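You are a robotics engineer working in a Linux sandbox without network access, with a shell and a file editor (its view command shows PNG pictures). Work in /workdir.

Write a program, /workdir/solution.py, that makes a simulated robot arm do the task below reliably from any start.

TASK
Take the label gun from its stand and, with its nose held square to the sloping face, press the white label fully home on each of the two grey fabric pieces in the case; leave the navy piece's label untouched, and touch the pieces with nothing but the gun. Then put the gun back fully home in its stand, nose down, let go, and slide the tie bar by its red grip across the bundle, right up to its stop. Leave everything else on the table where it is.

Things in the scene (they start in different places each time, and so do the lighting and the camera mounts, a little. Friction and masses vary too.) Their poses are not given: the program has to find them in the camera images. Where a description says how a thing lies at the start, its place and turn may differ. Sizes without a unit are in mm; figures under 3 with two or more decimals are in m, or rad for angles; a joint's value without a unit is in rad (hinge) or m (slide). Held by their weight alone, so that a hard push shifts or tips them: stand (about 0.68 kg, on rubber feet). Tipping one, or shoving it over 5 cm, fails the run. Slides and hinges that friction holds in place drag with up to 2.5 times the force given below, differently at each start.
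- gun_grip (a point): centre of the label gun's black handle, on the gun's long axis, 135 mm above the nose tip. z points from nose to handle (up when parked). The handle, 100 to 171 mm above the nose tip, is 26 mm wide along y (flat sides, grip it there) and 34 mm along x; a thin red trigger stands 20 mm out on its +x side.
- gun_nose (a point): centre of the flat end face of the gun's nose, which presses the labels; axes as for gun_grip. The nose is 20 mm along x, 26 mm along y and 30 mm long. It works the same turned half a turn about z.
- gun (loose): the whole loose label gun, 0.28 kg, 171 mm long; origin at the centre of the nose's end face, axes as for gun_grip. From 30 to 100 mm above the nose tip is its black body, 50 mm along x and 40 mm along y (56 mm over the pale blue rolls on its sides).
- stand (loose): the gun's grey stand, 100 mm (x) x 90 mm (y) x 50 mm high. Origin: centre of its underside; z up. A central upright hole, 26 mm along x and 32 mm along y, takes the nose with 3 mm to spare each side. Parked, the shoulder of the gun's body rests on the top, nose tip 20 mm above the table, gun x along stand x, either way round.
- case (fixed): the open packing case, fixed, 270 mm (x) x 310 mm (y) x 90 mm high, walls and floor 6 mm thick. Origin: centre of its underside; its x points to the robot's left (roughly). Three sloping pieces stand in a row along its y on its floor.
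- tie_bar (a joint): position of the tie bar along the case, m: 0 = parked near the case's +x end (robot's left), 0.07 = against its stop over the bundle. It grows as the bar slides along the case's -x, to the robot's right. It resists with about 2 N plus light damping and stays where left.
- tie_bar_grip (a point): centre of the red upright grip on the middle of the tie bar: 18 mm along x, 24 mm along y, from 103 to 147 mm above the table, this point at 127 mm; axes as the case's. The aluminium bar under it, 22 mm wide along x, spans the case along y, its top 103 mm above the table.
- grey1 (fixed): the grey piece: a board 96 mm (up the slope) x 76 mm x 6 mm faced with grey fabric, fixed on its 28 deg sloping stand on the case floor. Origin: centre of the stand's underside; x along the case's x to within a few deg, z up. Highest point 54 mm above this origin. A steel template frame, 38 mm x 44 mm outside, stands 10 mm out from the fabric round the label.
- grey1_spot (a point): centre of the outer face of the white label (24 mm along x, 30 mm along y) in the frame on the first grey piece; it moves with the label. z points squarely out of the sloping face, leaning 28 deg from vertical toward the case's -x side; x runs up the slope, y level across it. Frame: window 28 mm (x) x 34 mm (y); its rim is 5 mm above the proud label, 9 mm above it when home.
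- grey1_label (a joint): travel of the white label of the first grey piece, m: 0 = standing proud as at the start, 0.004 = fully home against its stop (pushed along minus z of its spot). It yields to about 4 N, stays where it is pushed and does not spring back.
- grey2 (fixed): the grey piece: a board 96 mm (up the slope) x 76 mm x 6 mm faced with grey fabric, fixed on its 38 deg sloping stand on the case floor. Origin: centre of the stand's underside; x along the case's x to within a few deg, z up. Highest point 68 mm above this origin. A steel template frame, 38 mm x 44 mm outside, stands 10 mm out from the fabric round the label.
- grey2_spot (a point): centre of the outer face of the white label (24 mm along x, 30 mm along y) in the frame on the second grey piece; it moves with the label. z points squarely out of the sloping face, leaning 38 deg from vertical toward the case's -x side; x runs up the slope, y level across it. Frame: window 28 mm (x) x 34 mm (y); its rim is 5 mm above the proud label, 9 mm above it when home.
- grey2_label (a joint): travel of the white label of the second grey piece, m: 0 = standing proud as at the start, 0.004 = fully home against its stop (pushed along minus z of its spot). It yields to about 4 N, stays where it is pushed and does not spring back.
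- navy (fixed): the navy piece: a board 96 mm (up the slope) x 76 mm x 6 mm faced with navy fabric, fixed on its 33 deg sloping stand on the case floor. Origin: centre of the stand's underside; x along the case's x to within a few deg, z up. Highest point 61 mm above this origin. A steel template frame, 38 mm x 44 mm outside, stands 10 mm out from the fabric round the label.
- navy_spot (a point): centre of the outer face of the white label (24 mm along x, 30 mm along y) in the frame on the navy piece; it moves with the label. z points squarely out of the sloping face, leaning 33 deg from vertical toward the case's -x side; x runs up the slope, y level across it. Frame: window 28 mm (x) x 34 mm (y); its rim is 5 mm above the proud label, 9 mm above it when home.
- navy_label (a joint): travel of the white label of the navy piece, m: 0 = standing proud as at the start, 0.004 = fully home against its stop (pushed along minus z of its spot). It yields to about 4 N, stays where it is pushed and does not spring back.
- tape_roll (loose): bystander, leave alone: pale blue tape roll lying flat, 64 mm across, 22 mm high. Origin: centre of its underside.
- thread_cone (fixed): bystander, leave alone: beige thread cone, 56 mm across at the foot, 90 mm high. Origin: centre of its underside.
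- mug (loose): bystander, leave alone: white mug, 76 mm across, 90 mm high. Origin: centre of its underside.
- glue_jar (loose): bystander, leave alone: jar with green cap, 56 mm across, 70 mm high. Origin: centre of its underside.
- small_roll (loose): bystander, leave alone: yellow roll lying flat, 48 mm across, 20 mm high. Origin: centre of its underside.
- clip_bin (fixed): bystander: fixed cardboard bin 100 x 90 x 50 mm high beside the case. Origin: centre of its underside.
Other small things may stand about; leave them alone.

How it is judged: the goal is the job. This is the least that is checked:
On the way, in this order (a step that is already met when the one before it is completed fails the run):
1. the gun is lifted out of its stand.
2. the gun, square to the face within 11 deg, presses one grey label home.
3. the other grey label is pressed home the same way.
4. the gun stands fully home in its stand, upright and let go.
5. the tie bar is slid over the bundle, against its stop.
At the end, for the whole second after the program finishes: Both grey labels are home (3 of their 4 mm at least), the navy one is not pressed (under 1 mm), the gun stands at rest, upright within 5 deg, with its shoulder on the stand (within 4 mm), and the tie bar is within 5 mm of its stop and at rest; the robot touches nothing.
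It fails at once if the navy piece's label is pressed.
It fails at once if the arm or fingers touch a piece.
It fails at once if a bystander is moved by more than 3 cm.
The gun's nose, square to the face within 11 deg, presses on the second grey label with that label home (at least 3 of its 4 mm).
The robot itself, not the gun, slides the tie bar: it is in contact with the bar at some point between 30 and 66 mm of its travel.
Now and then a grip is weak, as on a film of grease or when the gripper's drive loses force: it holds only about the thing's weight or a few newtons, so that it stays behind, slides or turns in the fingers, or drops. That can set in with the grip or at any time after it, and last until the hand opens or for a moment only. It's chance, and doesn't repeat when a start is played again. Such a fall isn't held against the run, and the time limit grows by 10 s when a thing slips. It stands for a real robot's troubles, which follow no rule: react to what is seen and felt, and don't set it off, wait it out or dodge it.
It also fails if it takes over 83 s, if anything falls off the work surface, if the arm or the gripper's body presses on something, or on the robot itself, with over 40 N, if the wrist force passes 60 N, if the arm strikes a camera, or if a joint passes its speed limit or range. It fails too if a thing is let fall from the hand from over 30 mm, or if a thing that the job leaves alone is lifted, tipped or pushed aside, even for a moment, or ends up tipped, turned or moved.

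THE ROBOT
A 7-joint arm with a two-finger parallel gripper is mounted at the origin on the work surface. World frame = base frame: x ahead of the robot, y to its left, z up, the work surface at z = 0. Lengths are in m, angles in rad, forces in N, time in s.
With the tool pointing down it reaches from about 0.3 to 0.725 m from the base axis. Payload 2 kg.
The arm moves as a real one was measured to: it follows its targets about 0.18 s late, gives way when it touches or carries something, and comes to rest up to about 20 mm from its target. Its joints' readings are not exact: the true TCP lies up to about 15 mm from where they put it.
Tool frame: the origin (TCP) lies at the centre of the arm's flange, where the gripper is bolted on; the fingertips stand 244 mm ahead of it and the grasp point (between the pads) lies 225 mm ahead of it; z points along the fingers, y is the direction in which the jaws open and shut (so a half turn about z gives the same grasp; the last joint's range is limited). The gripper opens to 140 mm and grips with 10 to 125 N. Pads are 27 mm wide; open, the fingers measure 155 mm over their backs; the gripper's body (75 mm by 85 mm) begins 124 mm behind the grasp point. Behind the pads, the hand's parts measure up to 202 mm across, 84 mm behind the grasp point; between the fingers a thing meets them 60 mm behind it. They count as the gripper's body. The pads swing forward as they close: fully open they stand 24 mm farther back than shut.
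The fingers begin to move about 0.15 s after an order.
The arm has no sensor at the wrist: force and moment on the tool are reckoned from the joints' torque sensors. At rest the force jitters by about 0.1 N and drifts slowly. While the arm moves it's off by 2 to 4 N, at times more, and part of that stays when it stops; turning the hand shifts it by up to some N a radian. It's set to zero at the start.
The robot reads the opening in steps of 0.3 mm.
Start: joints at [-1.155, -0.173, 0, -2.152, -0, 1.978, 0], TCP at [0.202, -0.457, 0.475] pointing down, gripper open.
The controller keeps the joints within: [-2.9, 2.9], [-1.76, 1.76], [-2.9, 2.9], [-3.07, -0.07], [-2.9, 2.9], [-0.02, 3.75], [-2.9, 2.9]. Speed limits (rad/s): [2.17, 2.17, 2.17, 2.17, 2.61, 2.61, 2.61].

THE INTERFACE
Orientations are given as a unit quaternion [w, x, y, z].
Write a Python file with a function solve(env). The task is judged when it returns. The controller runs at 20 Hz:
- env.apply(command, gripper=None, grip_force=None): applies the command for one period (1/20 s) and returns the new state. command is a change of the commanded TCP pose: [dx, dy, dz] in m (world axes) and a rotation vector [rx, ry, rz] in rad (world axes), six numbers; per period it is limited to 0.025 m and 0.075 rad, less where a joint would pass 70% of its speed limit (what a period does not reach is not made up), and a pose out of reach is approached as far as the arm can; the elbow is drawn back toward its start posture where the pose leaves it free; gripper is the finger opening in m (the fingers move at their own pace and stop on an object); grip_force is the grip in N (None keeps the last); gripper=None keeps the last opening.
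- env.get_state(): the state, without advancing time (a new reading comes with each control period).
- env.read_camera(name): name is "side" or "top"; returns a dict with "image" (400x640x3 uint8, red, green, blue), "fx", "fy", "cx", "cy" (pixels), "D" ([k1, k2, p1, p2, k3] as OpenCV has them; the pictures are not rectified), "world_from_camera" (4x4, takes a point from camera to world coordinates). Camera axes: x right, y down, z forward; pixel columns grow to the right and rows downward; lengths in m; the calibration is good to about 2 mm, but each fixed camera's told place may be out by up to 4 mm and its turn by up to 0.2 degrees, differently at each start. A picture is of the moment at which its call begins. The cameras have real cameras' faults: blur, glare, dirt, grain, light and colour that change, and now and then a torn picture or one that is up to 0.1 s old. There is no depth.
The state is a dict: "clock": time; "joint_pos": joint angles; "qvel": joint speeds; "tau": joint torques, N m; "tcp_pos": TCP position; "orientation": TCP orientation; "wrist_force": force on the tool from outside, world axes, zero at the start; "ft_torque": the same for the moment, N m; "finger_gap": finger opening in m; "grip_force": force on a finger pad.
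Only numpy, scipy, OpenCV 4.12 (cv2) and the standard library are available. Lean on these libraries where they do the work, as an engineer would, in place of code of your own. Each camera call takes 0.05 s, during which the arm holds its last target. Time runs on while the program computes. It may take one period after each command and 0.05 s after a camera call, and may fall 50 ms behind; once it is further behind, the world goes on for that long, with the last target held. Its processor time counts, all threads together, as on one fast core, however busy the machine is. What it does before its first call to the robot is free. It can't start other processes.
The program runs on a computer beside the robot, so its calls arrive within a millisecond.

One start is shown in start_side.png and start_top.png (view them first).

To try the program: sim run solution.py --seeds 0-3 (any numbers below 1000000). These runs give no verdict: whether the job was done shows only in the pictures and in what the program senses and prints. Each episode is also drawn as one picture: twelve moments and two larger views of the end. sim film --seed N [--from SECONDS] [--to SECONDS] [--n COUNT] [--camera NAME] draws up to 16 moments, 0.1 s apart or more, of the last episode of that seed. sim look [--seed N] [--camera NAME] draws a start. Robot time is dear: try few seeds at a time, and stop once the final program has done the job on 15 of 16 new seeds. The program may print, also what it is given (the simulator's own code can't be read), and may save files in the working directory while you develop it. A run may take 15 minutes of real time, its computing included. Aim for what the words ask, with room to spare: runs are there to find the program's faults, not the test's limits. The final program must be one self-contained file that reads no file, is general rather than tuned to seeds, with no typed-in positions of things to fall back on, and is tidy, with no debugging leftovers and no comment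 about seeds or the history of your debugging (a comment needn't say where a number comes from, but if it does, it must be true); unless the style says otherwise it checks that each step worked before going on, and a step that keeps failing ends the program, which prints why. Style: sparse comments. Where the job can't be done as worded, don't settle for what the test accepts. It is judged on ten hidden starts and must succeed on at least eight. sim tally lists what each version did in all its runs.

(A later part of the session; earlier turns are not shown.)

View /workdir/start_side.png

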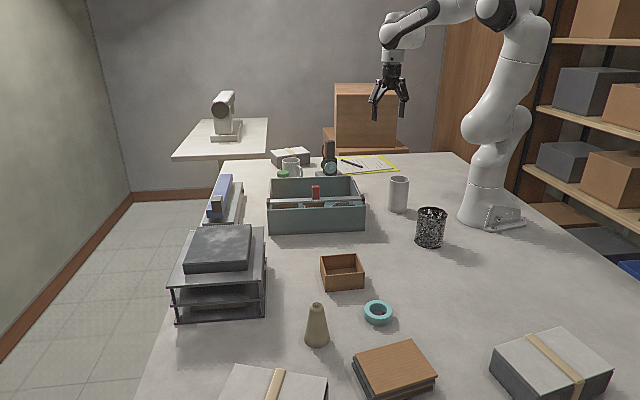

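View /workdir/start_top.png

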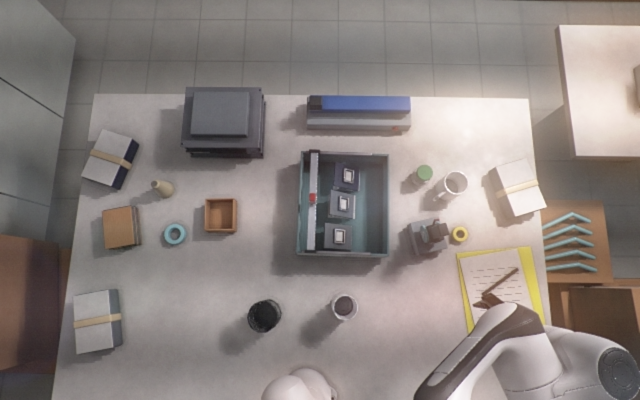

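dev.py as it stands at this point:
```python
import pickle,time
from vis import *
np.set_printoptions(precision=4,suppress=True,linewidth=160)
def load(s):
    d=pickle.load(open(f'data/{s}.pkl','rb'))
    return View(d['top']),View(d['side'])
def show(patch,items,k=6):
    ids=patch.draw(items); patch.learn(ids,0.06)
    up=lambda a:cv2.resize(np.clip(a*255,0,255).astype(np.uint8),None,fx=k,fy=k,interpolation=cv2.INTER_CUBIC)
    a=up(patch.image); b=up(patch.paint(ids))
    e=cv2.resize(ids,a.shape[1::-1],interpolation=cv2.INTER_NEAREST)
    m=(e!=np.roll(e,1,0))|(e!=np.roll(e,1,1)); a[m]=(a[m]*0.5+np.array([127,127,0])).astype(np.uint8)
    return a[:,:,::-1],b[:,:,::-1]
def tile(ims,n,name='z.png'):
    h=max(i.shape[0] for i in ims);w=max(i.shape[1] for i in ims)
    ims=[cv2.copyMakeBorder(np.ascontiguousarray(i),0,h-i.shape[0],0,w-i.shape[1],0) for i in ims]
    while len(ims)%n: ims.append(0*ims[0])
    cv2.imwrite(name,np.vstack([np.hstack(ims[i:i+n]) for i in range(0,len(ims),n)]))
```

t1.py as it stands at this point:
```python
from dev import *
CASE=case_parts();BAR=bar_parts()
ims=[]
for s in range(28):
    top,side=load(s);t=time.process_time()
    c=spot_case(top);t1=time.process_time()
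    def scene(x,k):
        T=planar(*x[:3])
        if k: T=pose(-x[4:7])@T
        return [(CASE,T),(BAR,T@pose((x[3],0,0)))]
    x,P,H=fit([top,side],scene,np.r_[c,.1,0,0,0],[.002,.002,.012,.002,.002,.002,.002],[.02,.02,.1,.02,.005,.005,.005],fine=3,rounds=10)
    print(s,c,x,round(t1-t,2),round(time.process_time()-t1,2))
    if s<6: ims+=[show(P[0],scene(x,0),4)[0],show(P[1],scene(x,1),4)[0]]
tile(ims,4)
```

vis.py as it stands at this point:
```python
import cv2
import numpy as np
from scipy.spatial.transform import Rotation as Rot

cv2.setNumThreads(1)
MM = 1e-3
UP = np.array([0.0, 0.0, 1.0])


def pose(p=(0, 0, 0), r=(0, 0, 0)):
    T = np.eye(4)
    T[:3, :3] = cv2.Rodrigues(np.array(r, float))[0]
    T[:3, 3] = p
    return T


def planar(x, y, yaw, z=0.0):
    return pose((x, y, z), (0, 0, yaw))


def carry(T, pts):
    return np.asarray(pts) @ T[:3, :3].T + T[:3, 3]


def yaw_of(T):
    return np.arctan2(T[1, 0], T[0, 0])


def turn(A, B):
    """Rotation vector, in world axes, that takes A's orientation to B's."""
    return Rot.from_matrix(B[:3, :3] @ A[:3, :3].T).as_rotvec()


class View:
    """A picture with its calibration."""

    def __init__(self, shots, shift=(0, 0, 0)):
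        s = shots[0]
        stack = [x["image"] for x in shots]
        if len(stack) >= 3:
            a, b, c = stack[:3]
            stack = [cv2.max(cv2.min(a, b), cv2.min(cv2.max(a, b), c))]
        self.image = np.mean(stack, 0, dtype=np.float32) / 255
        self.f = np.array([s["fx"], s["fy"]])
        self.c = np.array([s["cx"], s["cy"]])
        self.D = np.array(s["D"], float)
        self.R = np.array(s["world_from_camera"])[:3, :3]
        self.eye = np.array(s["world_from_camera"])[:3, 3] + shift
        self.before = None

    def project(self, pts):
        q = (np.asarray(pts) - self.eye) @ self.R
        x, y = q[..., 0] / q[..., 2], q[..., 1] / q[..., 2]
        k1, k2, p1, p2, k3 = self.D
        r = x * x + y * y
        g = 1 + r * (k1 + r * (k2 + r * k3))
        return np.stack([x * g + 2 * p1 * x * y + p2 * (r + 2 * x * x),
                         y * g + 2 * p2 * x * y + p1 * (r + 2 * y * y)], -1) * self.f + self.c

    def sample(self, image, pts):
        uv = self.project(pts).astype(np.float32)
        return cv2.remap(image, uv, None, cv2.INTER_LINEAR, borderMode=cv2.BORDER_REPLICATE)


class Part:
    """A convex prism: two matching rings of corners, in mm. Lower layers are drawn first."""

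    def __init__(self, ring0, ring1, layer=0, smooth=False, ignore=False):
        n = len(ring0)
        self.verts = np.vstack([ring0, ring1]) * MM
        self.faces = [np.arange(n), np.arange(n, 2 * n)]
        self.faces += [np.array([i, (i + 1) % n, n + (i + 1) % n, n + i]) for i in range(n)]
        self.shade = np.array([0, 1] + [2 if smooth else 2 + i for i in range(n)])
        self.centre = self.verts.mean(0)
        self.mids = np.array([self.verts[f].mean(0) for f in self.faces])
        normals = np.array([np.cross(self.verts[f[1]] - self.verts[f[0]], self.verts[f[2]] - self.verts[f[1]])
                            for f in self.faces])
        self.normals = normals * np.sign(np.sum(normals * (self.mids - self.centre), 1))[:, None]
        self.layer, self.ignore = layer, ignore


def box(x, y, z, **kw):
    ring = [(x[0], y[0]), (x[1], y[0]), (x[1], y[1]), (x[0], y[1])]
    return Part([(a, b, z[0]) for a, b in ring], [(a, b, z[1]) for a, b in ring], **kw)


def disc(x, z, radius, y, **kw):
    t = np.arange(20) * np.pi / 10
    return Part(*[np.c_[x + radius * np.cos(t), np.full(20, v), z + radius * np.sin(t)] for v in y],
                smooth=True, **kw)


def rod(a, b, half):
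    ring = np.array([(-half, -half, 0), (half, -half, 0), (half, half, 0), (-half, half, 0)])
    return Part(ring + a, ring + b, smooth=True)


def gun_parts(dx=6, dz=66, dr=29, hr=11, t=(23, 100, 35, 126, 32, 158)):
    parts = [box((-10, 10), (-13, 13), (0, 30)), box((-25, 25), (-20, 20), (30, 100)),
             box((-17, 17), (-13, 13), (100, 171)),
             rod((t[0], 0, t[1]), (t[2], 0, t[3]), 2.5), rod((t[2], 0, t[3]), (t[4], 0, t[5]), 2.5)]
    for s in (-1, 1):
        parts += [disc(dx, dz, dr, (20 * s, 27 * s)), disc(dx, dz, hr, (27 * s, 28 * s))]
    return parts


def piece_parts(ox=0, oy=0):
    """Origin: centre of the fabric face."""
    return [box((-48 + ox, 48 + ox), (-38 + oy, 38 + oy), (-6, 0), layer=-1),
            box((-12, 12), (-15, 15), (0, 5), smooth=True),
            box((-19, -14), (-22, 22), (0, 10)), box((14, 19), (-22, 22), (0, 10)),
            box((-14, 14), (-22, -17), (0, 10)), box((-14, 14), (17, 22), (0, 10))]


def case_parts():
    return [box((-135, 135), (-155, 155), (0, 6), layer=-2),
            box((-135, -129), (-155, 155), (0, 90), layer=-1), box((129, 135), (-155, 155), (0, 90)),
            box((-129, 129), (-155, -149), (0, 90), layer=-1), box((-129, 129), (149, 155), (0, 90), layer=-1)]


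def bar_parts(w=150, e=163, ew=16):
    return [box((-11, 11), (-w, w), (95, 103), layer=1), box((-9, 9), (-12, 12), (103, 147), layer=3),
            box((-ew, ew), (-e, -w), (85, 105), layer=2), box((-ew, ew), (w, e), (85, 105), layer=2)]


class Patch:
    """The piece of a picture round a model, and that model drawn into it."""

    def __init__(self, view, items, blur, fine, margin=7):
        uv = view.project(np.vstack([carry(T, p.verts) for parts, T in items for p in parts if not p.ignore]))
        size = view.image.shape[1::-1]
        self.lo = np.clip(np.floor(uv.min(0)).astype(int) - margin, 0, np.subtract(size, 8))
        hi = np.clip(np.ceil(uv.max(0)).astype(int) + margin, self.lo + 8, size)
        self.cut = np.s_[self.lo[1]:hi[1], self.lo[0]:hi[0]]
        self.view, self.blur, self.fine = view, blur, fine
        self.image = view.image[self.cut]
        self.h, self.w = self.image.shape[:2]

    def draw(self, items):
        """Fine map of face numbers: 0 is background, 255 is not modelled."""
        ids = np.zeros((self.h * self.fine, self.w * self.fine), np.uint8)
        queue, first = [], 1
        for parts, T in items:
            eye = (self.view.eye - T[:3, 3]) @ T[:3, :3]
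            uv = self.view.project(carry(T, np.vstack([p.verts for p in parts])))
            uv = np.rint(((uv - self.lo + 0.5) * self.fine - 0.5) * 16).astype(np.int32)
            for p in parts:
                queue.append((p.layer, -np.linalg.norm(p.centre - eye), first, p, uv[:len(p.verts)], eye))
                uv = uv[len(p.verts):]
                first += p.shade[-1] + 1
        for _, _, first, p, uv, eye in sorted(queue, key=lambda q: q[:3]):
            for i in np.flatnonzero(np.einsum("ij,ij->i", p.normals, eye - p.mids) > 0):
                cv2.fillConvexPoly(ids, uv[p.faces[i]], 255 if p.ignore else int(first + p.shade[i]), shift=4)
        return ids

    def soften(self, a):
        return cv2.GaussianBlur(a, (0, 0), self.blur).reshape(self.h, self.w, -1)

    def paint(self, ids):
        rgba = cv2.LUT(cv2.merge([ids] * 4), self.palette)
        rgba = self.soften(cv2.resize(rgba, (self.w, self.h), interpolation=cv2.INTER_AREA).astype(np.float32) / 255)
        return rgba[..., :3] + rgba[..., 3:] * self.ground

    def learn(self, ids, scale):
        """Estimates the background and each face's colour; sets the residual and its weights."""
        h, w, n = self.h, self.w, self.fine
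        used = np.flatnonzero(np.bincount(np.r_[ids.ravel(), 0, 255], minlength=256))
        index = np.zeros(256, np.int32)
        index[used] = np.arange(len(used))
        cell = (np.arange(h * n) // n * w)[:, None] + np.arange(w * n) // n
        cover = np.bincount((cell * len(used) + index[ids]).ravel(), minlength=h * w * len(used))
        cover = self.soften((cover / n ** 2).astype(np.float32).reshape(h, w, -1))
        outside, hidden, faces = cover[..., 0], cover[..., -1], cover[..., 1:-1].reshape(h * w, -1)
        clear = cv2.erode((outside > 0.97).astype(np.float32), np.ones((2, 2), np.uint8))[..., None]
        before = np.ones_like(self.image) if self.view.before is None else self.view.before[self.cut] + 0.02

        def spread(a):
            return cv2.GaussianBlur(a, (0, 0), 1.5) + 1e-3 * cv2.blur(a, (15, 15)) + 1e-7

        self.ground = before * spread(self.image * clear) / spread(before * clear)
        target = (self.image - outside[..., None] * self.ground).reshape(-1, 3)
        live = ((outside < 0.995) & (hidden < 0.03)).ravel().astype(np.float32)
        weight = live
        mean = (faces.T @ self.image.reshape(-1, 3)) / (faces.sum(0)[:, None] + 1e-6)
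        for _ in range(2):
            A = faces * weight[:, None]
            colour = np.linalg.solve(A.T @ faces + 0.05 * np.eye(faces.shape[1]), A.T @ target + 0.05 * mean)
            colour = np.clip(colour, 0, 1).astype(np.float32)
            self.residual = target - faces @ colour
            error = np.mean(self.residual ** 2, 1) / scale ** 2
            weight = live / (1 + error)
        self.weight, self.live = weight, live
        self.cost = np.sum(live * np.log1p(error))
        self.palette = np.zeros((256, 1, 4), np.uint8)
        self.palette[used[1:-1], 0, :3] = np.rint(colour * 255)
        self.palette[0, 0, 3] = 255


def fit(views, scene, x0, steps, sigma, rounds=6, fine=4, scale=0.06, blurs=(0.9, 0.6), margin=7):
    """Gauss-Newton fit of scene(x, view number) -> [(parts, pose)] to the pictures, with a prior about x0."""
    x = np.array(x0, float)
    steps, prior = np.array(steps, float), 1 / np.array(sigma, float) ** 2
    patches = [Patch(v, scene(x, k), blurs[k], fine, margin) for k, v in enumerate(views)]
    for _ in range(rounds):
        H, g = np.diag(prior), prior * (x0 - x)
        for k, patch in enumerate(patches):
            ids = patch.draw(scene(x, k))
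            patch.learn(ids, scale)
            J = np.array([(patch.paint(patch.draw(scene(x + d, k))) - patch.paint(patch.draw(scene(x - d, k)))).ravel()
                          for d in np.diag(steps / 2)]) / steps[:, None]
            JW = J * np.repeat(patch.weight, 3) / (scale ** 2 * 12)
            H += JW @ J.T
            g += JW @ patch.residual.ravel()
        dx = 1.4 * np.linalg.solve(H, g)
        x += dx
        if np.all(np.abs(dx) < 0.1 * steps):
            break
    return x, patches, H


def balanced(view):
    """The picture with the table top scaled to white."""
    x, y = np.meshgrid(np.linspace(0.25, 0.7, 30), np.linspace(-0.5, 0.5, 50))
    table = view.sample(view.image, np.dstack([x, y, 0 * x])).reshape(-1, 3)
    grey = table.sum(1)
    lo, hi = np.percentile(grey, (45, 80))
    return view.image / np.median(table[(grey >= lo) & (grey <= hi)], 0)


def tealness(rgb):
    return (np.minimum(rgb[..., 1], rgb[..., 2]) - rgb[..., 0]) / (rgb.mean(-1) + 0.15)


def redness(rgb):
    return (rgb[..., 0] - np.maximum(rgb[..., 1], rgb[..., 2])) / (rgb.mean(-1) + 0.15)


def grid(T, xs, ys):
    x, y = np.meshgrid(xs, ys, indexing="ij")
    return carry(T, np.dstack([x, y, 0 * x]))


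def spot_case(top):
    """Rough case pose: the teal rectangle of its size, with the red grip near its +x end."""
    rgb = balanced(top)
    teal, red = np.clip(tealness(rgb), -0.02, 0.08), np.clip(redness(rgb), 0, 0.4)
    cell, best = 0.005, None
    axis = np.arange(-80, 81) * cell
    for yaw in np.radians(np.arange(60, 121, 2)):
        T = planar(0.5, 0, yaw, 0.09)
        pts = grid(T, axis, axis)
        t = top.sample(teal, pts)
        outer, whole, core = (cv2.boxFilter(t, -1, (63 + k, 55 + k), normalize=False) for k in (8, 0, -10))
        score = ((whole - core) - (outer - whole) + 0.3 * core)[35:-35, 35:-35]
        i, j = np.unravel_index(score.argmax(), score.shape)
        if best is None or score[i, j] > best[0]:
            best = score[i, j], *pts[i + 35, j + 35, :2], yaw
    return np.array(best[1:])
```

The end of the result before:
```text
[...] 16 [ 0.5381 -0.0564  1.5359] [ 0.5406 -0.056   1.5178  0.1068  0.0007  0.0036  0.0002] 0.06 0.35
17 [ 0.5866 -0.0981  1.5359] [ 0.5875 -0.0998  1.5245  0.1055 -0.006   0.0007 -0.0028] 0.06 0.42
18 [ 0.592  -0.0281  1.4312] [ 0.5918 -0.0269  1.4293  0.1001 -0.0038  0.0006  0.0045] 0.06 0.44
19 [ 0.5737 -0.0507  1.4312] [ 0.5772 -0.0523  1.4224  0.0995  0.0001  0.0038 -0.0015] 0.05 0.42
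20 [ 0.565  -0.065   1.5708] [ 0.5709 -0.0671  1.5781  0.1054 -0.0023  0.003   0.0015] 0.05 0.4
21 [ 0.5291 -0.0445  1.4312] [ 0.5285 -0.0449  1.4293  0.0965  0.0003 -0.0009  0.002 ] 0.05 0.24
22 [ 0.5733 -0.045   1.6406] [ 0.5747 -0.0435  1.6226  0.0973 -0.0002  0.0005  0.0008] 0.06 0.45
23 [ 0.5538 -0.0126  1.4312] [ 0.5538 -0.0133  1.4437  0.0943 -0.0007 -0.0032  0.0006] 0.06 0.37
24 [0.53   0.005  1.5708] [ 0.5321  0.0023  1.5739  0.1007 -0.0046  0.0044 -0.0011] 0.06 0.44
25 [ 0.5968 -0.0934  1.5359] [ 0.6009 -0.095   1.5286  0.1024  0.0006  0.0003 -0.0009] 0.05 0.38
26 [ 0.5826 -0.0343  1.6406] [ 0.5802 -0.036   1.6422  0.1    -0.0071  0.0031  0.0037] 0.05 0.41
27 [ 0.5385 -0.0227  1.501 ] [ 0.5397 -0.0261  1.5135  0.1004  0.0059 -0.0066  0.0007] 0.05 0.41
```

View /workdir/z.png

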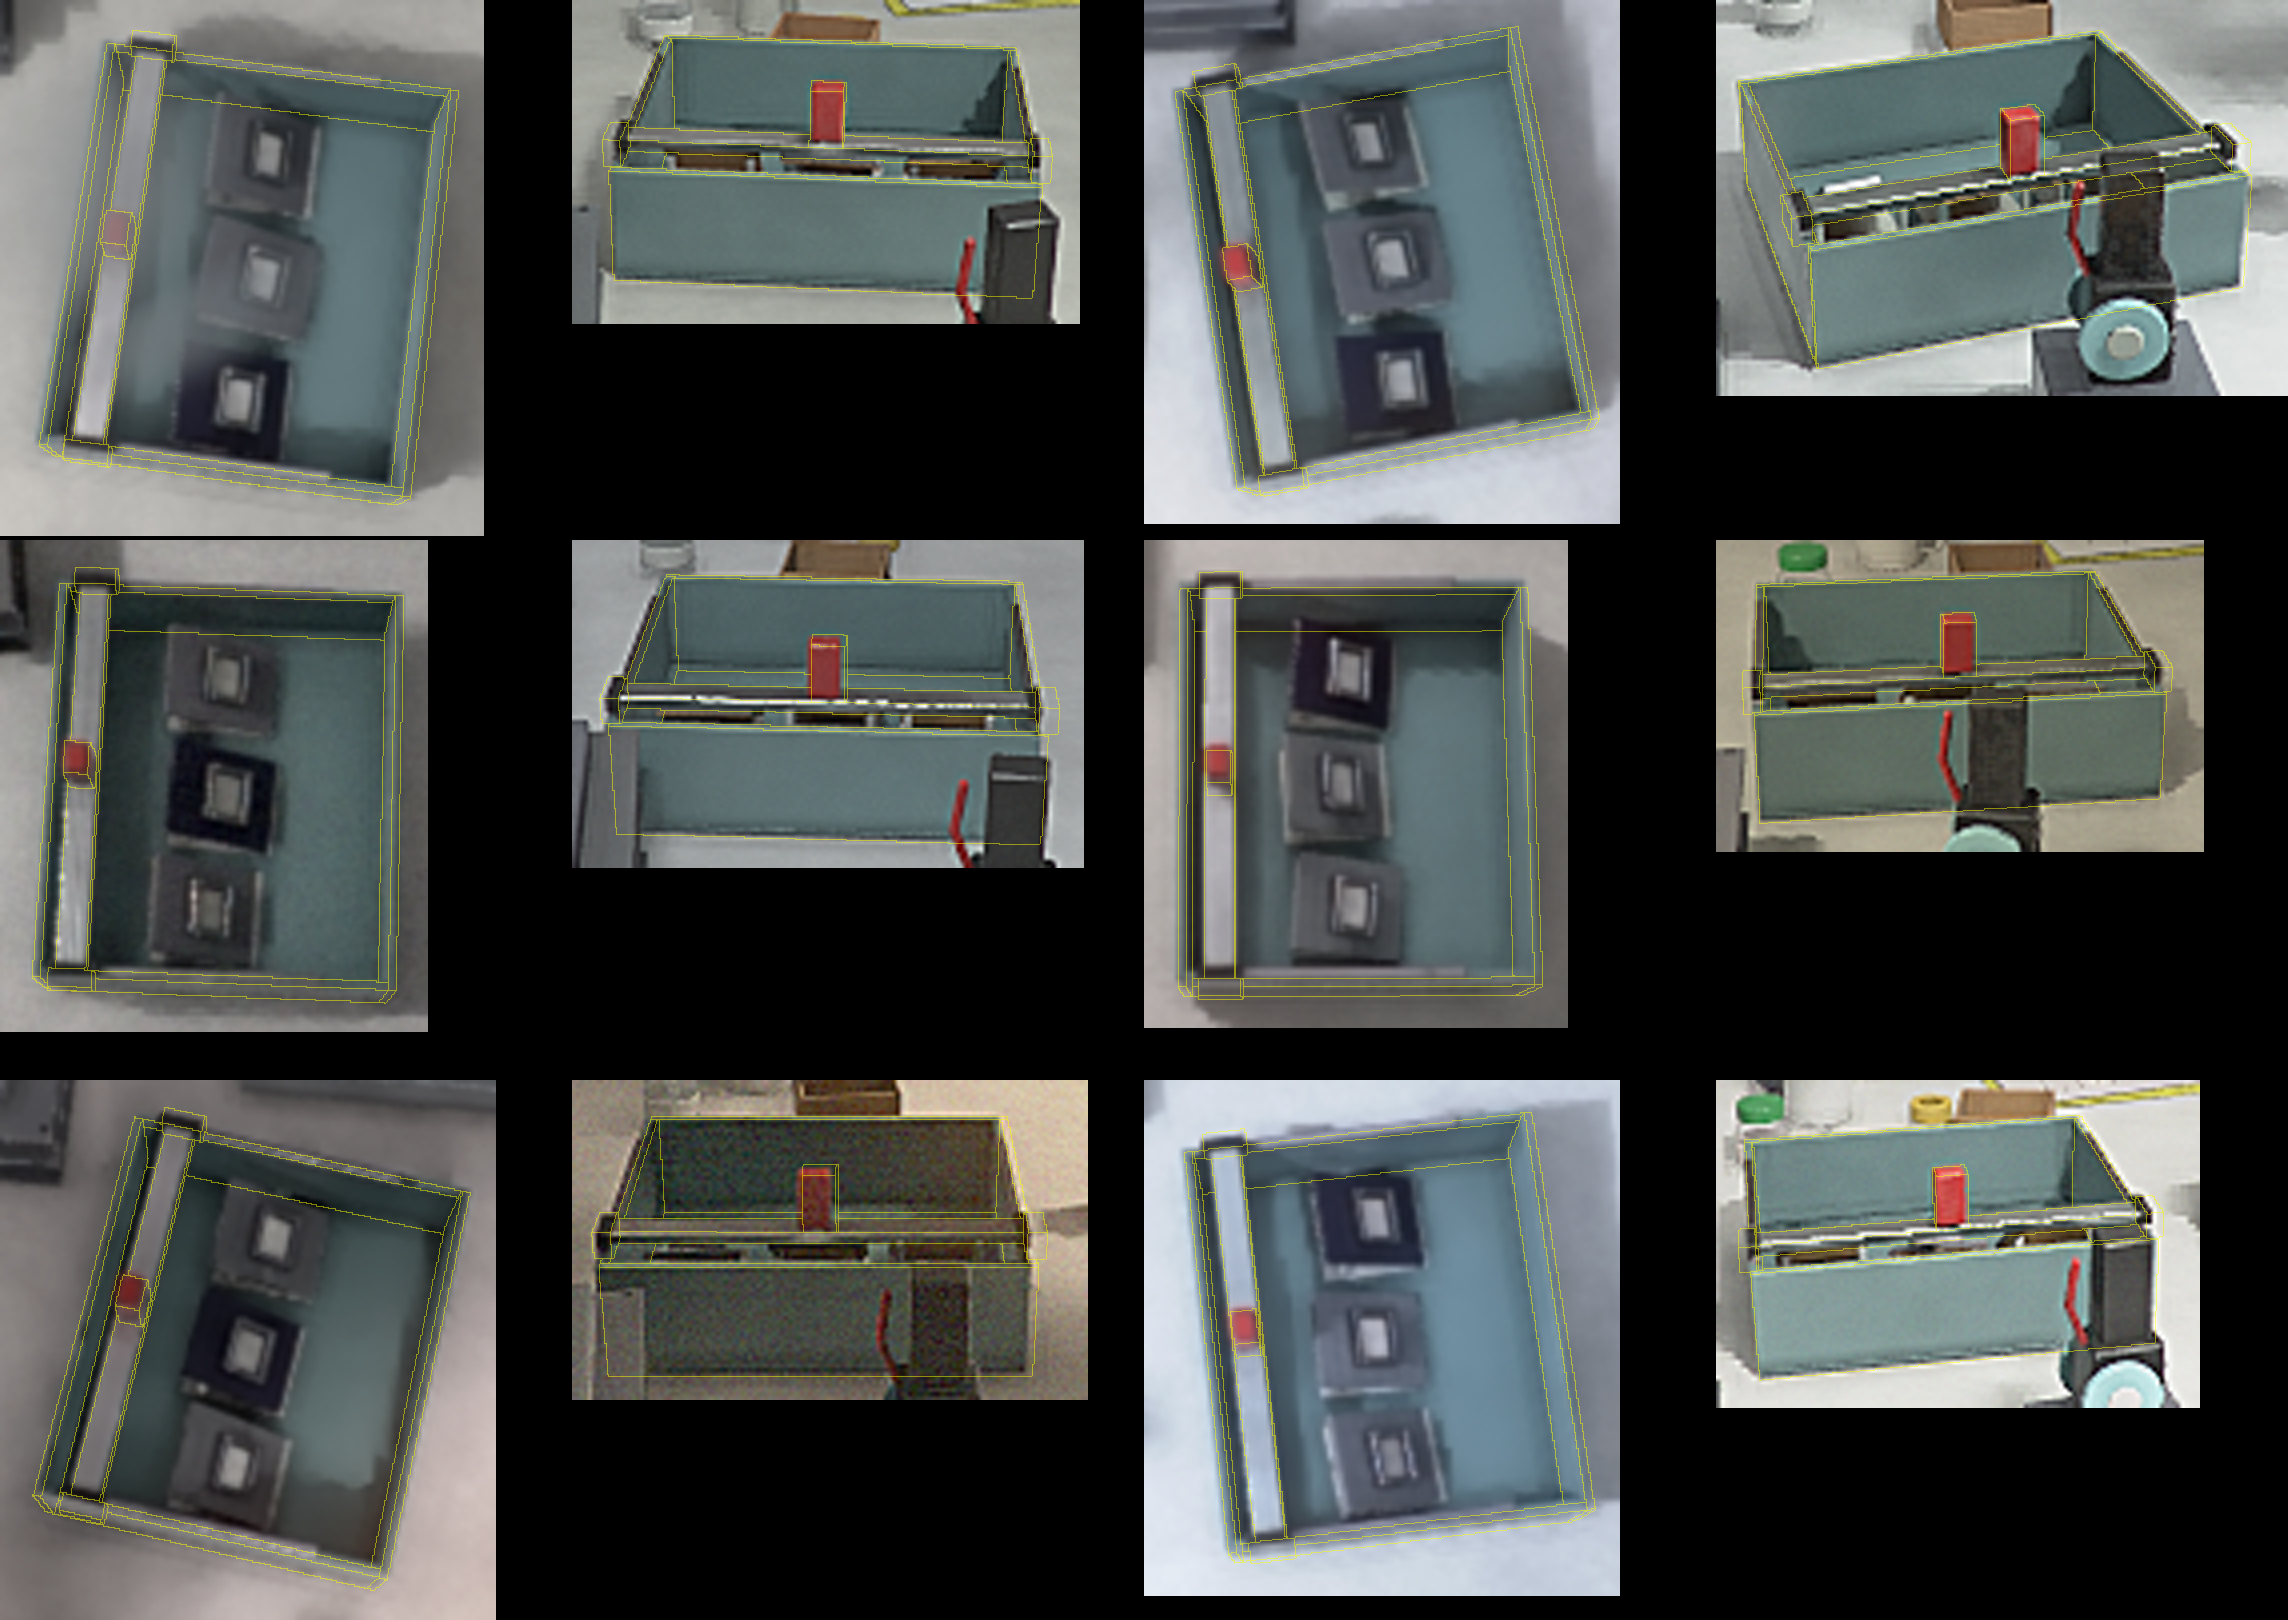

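```bash
cd /workdir; cp vis.py vis_rc.py; python3 - <<'E'
s=open('vis.py').read()
a=s.index('class Part:');b=s.index('def balanced')
new='''class Part:
    """A convex prism between two matching rings of corners, given in mm.

    Its look says which edges are sought: "plain" all, "dark" the outline against something
    brighter, "outline" the outline against anything, "mask" none (it only hides others).
    """

    def __init__(self, ring0, ring1, look="plain", smooth=False):
        n = len(ring0)
        v = np.vstack([ring0, ring1]) * MM
        i = np.arange(n)
        j = (i + 1) % n
        self.faces = [i, i + n] + list(np.c_[i, j, j + n, i + n])
        normals = np.array([np.cross(v[f[1]] - v[f[0]], v[f[2]] - v[f[1]]) for f in self.faces])
        mids = np.array([v[f].mean(0) for f in self.faces])
        self.verts, self.centre, self.look = v, v.mean(0), look
        self.normals = normals * (np.sign(np.sum(normals * (mids - self.centre), 1)) / norm(normals, axis=1))[:, None]
        self.levels = np.sum(self.normals * mids, 1)
        self.ends = np.vstack([np.c_[i, j], np.c_[i + n, j + n], np.c_[j, j + n]])
        self.sides = np.vstack([np.c_[0 * i, i + 2], np.c_[0 * i + 1, i + 2], np.c_[i + 2, j + 2]])
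        self.creased = np.r_[np.ones(2 * n, bool), np.full(n, not smooth)] & (look == "plain")

    def edges(self, eye, spacing):
        """Points on the edges that face the eye, and the edges' directions."""
        front = (self.normals @ eye > self.levels)[self.sides].sum(1)
        a, b = self.verts[self.ends[(front == 1) | ((front == 2) & self.creased)].T]
        length = norm(b - a, axis=1)
        count = np.maximum(1, np.rint(length / spacing).astype(int))
        k = np.repeat(np.arange(len(count)), count)
        share = (np.arange(len(k)) - (np.cumsum(count) - count)[k] + 0.5) / count[k]
        return a[k] + share[:, None] * (b - a)[k], ((b - a) / length[:, None])[k]

    def hides(self, eye, pts):
        """Whether the line from each point to the eye runs through this part."""
        out = pts @ self.normals.T - self.levels
        rate = (eye - pts) @ self.normals.T + 1e-12
        t = -out / rate
        return np.where(rate > 0, t, 1).min(1) > np.where(rate < 0, t, 0).max(1) + 2e-4


def box(x, y, z, look="plain"):
    ring = [(x[0], y[0]), (x[1], y[0]), (x[1], y[1]), (x[0], y[1])]
    return Part([(a, b, z[0]) for a, b in ring], [(a, b, z[1]) for a, b in ring], look)


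def disc(x, z, radius, y):
    t = np.arange(24) * np.pi / 12
    return Part(*[np.c_[x + radius * np.cos(t), np.full(24, v), z + radius * np.sin(t)] for v in y], smooth=True)


def rod(a, b, half):
    ring = np.array([(-half, -half, 0), (half, -half, 0), (half, half, 0), (-half, half, 0)])
    return Part(ring + a, ring + b, "outline")


def gun_parts(dx=6, dz=66, dr=29, hr=11, t=(23, 100, 35, 126, 32, 158), dy=27):
    parts = [box((-10, 10), (-13, 13), (0, 30), "outline"), box((-25, 25), (-20, 20), (30, 100), "dark"),
             box((-17, 17), (-13, 13), (100, 171), "dark"),
             rod((t[0], 0, t[1]), (t[2], 0, t[3]), 2.5), rod((t[2], 0, t[3]), (t[4], 0, t[5]), 2.5)]
    for s in (-1, 1):
        parts += [disc(dx, dz, dr, (20 * s, dy * s)), disc(dx, dz, hr, (dy * s, 28 * s))]
    return parts


STAND = [box((-50, 50), (-45, 45), (0, 50))]
CASE = [box((-135, 135), (-155, 155), (0, 90))]
BAR = [box((-11, 11), (-148, 148), (97, 103), "outline"), box((-9, 9), (-12, 12), (103, 147), "outline")]

OFFSET_STEP = 0.25


def edge_evidence(view, scene, x, spread, reach):
    """For each visible edge point: how far it moves per unit of x, and the edge strength across it."""
    items = scene(x)
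    moved = [scene(x + d) for d in np.diag(spread * 0.05)]
    eyes = [carry(inv(T), view.eye) for _, T in items]
    uv, along, inward, dark, slope = [], [], [], [], []
    for n, (parts, T) in enumerate(items):
        spacing = 2 * norm(eyes[n]) / view.f[0]
        found = [(p, *p.edges(eyes[n], spacing)) for p in parts if p.look != "mask"]
        if not found:
            continue
        pts, dirs = (np.vstack([f[k] for f in found]) for k in (1, 2))
        owner = np.repeat(np.arange(len(found)), [len(f[1]) for f in found])
        world = carry(T, pts)
        seen = np.ones(len(pts), bool)
        for (others, S), eye in zip(items, eyes):
            local = carry(inv(S), world)
            for p in others:
                seen &= ~p.hides(eye, local)
        pts, dirs, owner = pts[seen], dirs[seen], owner[seen]
        here = view.project(carry(T, pts))
        uv.append(here)
        along.append(view.project(carry(T, pts + MM * dirs)) - here)
        inward.append(view.project(carry(T, [f[0].centre for f in found]))[owner] - here)
        dark.append(np.array([f[0].look == "dark" for f in found])[owner])
        slope.append(np.stack([view.project(carry(m[n][1], pts)) - here for m in moved], -1) / 0.05)
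    uv, along, inward, dark, slope = map(np.concatenate, (uv, along, inward, dark, slope))
    along /= norm(along, axis=1, keepdims=True) + 1e-12
    out = along[:, ::-1] * (1, -1)
    out *= -np.sign(np.sum(out * inward, 1))[:, None]
    offsets = np.arange(-reach - 0.5, reach + 0.51, OFFSET_STEP)
    line = uv[:, None] + offsets[:, None] * out[:, None]
    level = sum(cv2.remap(view.image, (line + t * along[:, None]).astype(np.float32), None, cv2.INTER_CUBIC,
                          borderMode=cv2.BORDER_REPLICATE) for t in (-0.7, 0.7)) / 2
    rise = (level[:, 4:] - level[:, :-4]) / np.sqrt(np.abs(level).mean((1, 2), keepdims=True) + 0.05)
    strength = np.where(dark[:, None], np.maximum(rise.mean(2), 0), np.sqrt(np.mean(rise ** 2, 2)))
    strength /= strength.max(1, keepdims=True) * 0.7 + 0.05
    return np.einsum("ij,ijk->ik", out, slope), strength


def fit(views, scene, x0, spread, passes=(1.0, 0.3), reach=5):
    """Moves scene(x, view) -> [(parts, pose)] onto the edges in the views, by a cross-entropy search.

    Returns x and, for each view, how much the edges there stand out from their surroundings.
    """
    x0, spread = np.array(x0, float), np.array(spread, float)
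    rng, x = np.random.default_rng(0), x0.copy()
    for width in passes:
        found = [edge_evidence(v, lambda y: scene(y, v), x, spread, reach) for v in views]
        slope, strength = (np.vstack([f[k] for f in found]).astype(np.float32) for k in (0, 1))
        strength -= strength.mean(1, keepdims=True)
        strength[:, [0, -1]] = 0
        rows = np.arange(len(slope), dtype=np.float32)

        def support(table, steps):
            cols = (steps.astype(np.float32) @ slope.T + reach) / OFFSET_STEP
            return cv2.remap(table, cols, np.tile(rows, (len(cols), 1)), cv2.INTER_LINEAR)

        mean, cov = np.zeros(len(x)), np.eye(len(x)) * width ** 2
        for _ in range(10):
            steps = mean + rng.standard_normal((200, len(x))) @ np.linalg.cholesky(cov).T
            blur = 0.5 * np.sqrt(np.mean(np.sum((slope @ cov) * slope, 1))) / OFFSET_STEP
            table = cv2.GaussianBlur(strength, (0, 1), max(blur, 0.3))
            score = support(table, steps).sum(1) - 0.5 * np.sum((steps + (x - x0) / spread) ** 2, 1)
            best = steps[np.argsort(-score)[:25]]
            cov = 0.25 * cov + 0.75 * np.cov(best.T).reshape(cov.shape)
            mean = best.mean(0)
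        x = x + mean * spread
        reach = 3
    each = np.split(support(strength, mean[None])[0], np.cumsum([len(f[0]) for f in found])[:-1])
    return x, [float(e.mean()) if len(e) else 0.0 for e in each]


'''
new=new.replace("""        x = x + mean * spread
        reach = 3
    each = np.split(support(strength, mean[None])[0], np.cumsum([len(f[0]) for f in found])[:-1])
""","""        x = x + mean * spread
        each = np.split(support(strength, mean[None])[0], np.cumsum([len(f[0]) for f in found])[:-1])
        reach = 3
""")
s=s[:a]+new+s[b:]
s=s.replace("import numpy as np\n","import numpy as np\nfrom numpy.linalg import inv, norm\n")
open('vis.py','w').write(s)
E
cat >> dev.py <<'E'
def over(view,items,k=6,margin=8,draw=True):
    P=[]
    for parts,T in items:
        eye=carry(inv(T),view.eye)
        for p in parts:
            if p.look=='mask': continue
            w=carry(T,p.edges(eye,0.001)[0]); seen=np.ones(len(w),bool)
            for o,S in items:
                for q in o: seen&=~q.hides(carry(inv(S),view.eye),carry(inv(S),w))
            P.append(view.project(w[seen]))
    P=np.vstack(P); lo=np.maximum(P.min(0).astype(int)-margin,0); hi=P.max(0).astype(int)+margin
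    im=view.image[lo[1]:hi[1],lo[0]:hi[0],::-1]; im=(im/np.percentile(im,99))**0.8
    im=cv2.resize(np.clip(im*255,0,255).astype(np.uint8),None,fx=k,fy=k,interpolation=cv2.INTER_CUBIC)
    q=np.rint((P-lo+.5)*k-.5).astype(int); q=q[(q>=0).all(1)&(q[:,0]<im.shape[1])&(q[:,1]<im.shape[0])]
    if draw: im[q[:,1],q[:,0]]=(0,255,255)
    return im
E
cat > t1.py <<'E'
from dev import *
ims=[];R={}
for s in range(28):
    top,side=load(s);t=time.process_time()
    c=spot_case(top);t1=time.process_time()
    def scene(x,v):
        T=planar(*x[:3])
        if v is side: T=pose(-x[4:7])@T
        return [(CASE,T),(BAR,T@pose((x[3],0,0)))]
    x,q=fit([top,side],scene,np.r_[c,.102,0,0,0],[.004,.004,.02,.004,.004,.003,.004])
    print(s,x,np.array(q),round(time.process_time()-t1,2));R[s]=x
    if s<6: ims+=[over(v,scene(x,v),4) for v in (top,side)]
tile(ims,4);pickle.dump(R,open('case.pkl','wb'))
E
export OMP_NUM_THREADS=1 OPENBLAS_NUM_THREADS=1; python3 t1.py
```

View /workdir/z.png

```text
0 [ 0.5434 -0.037   1.4053  0.0957  0.0032 -0.0012  0.0017] [0.2913 0.3723] 0.04
1 [ 0.5219  0.0848  1.724   0.0993 -0.0023  0.0068  0.0013] [0.3132 0.2909] 0.04
2 [0.581  0.0036 1.4325 0.1053 0.0007 0.0015 0.0015] [0.3334 0.2781] 0.04
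3 [ 0.5698 -0.0741  1.5973  0.1027  0.0027 -0.0053 -0.0032] [0.3657 0.3438] 0.04
4 [ 0.5813 -0.0283  1.4287  0.0993 -0.0033 -0.0026  0.0032] [0.3479 0.3821] 0.03
5 [ 0.5436 -0.08    1.5877  0.1029 -0.0015  0.0008  0.0023] [0.3756 0.3279] 0.03
6 [ 0.5507 -0.0327  1.5271  0.0986  0.0014 -0.0038 -0.0007] [0.3621 0.5046] 0.03
7 [ 0.5811  0.0288  1.4814  0.1003 -0.0023 -0.0034 -0.0012] [0.3846 0.3604] 0.03
8 [0.5673 0.0374 1.6723 0.1053 0.0022 0.0063 0.0015] [0.3298 0.3948] 0.04
9 [ 0.5402 -0.0678  1.6661  0.1025  0.0026  0.0006  0.007 ] [0.3439 0.2455] 0.03
10 [ 0.592  -0.0113  1.4513  0.1067 -0.0008 -0.0048  0.002 ] [0.3213 0.3277] 0.04
11 [ 0.5385 -0.06    1.4156  0.0998 -0.0008  0.0031  0.0013] [0.2974 0.3864] 0.03
12 [ 0.5644  0.0368  1.4639  0.0931 -0.001   0.0035  0.0007] [0.3052 0.3339] 0.04
13 [ 0.5965  0.0277  1.4898  0.0987  0.0039 -0.0002 -0.0027] [0.3517 0.297 ] 0.04
14 [ 0.5684 -0.025   1.6943  0.0923 -0.003   0.0019 -0.0004] [0.3457 0.3909] 0.04
15 [0.5555 0.0099 1.4156 0.1051 0.0038 0.0027 0.0032] [0.302  0.4101] 0.04
16 [ 0.5405 -0.0556  1.5178  0.1068 -0.0041  0.0073  0.0024] [0.2764 0.3713] 0.04
17 [ 0.5882 -0.0971  1.5273  0.1038 -0.0055  0.0017 -0.0039] [0.371  0.3199] 0.04
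18 [ 0.5962 -0.0281  1.4298  0.1019 -0.     -0.0028  0.0031] [0.3794 0.3305] 0.03
19 [ 0.579  -0.054   1.4253  0.1004 -0.0008  0.0083  0.0016] [0.2776 0.3765] 0.03
20 [ 0.5729 -0.0683  1.5813  0.1068 -0.0038  0.0018  0.001 ] [0.2883 0.4362] 0.03
21 [ 0.5292 -0.0423  1.4316  0.0942  0.0009  0.0028  0.0026] [0.3569 0.4051] 0.03
22 [ 0.5724 -0.0444  1.6216  0.0985 -0.0062 -0.0026 -0.0003] [0.361  0.3838] 0.03
23 [ 0.5547 -0.0124  1.4407  0.0938  0.0003 -0.0019  0.0009] [0.3503 0.4135] 0.04
24 [ 0.5343  0.0061  1.572   0.0984 -0.0042  0.0052 -0.0031] [0.3394 0.3304] 0.03
25 [ 0.6027 -0.0976  1.5269  0.1058 -0.0006 -0.0034 -0.0013] [0.3638 0.3661] 0.03
26 [ 0.5854 -0.0355  1.6415  0.1008 -0.0065 -0.0009  0.0018] [0.354  0.4107] 0.03
27 [ 0.5406 -0.026   1.5119  0.1021  0.0074 -0.0038  0.0022] [0.3294 0.3941] 0.04
```

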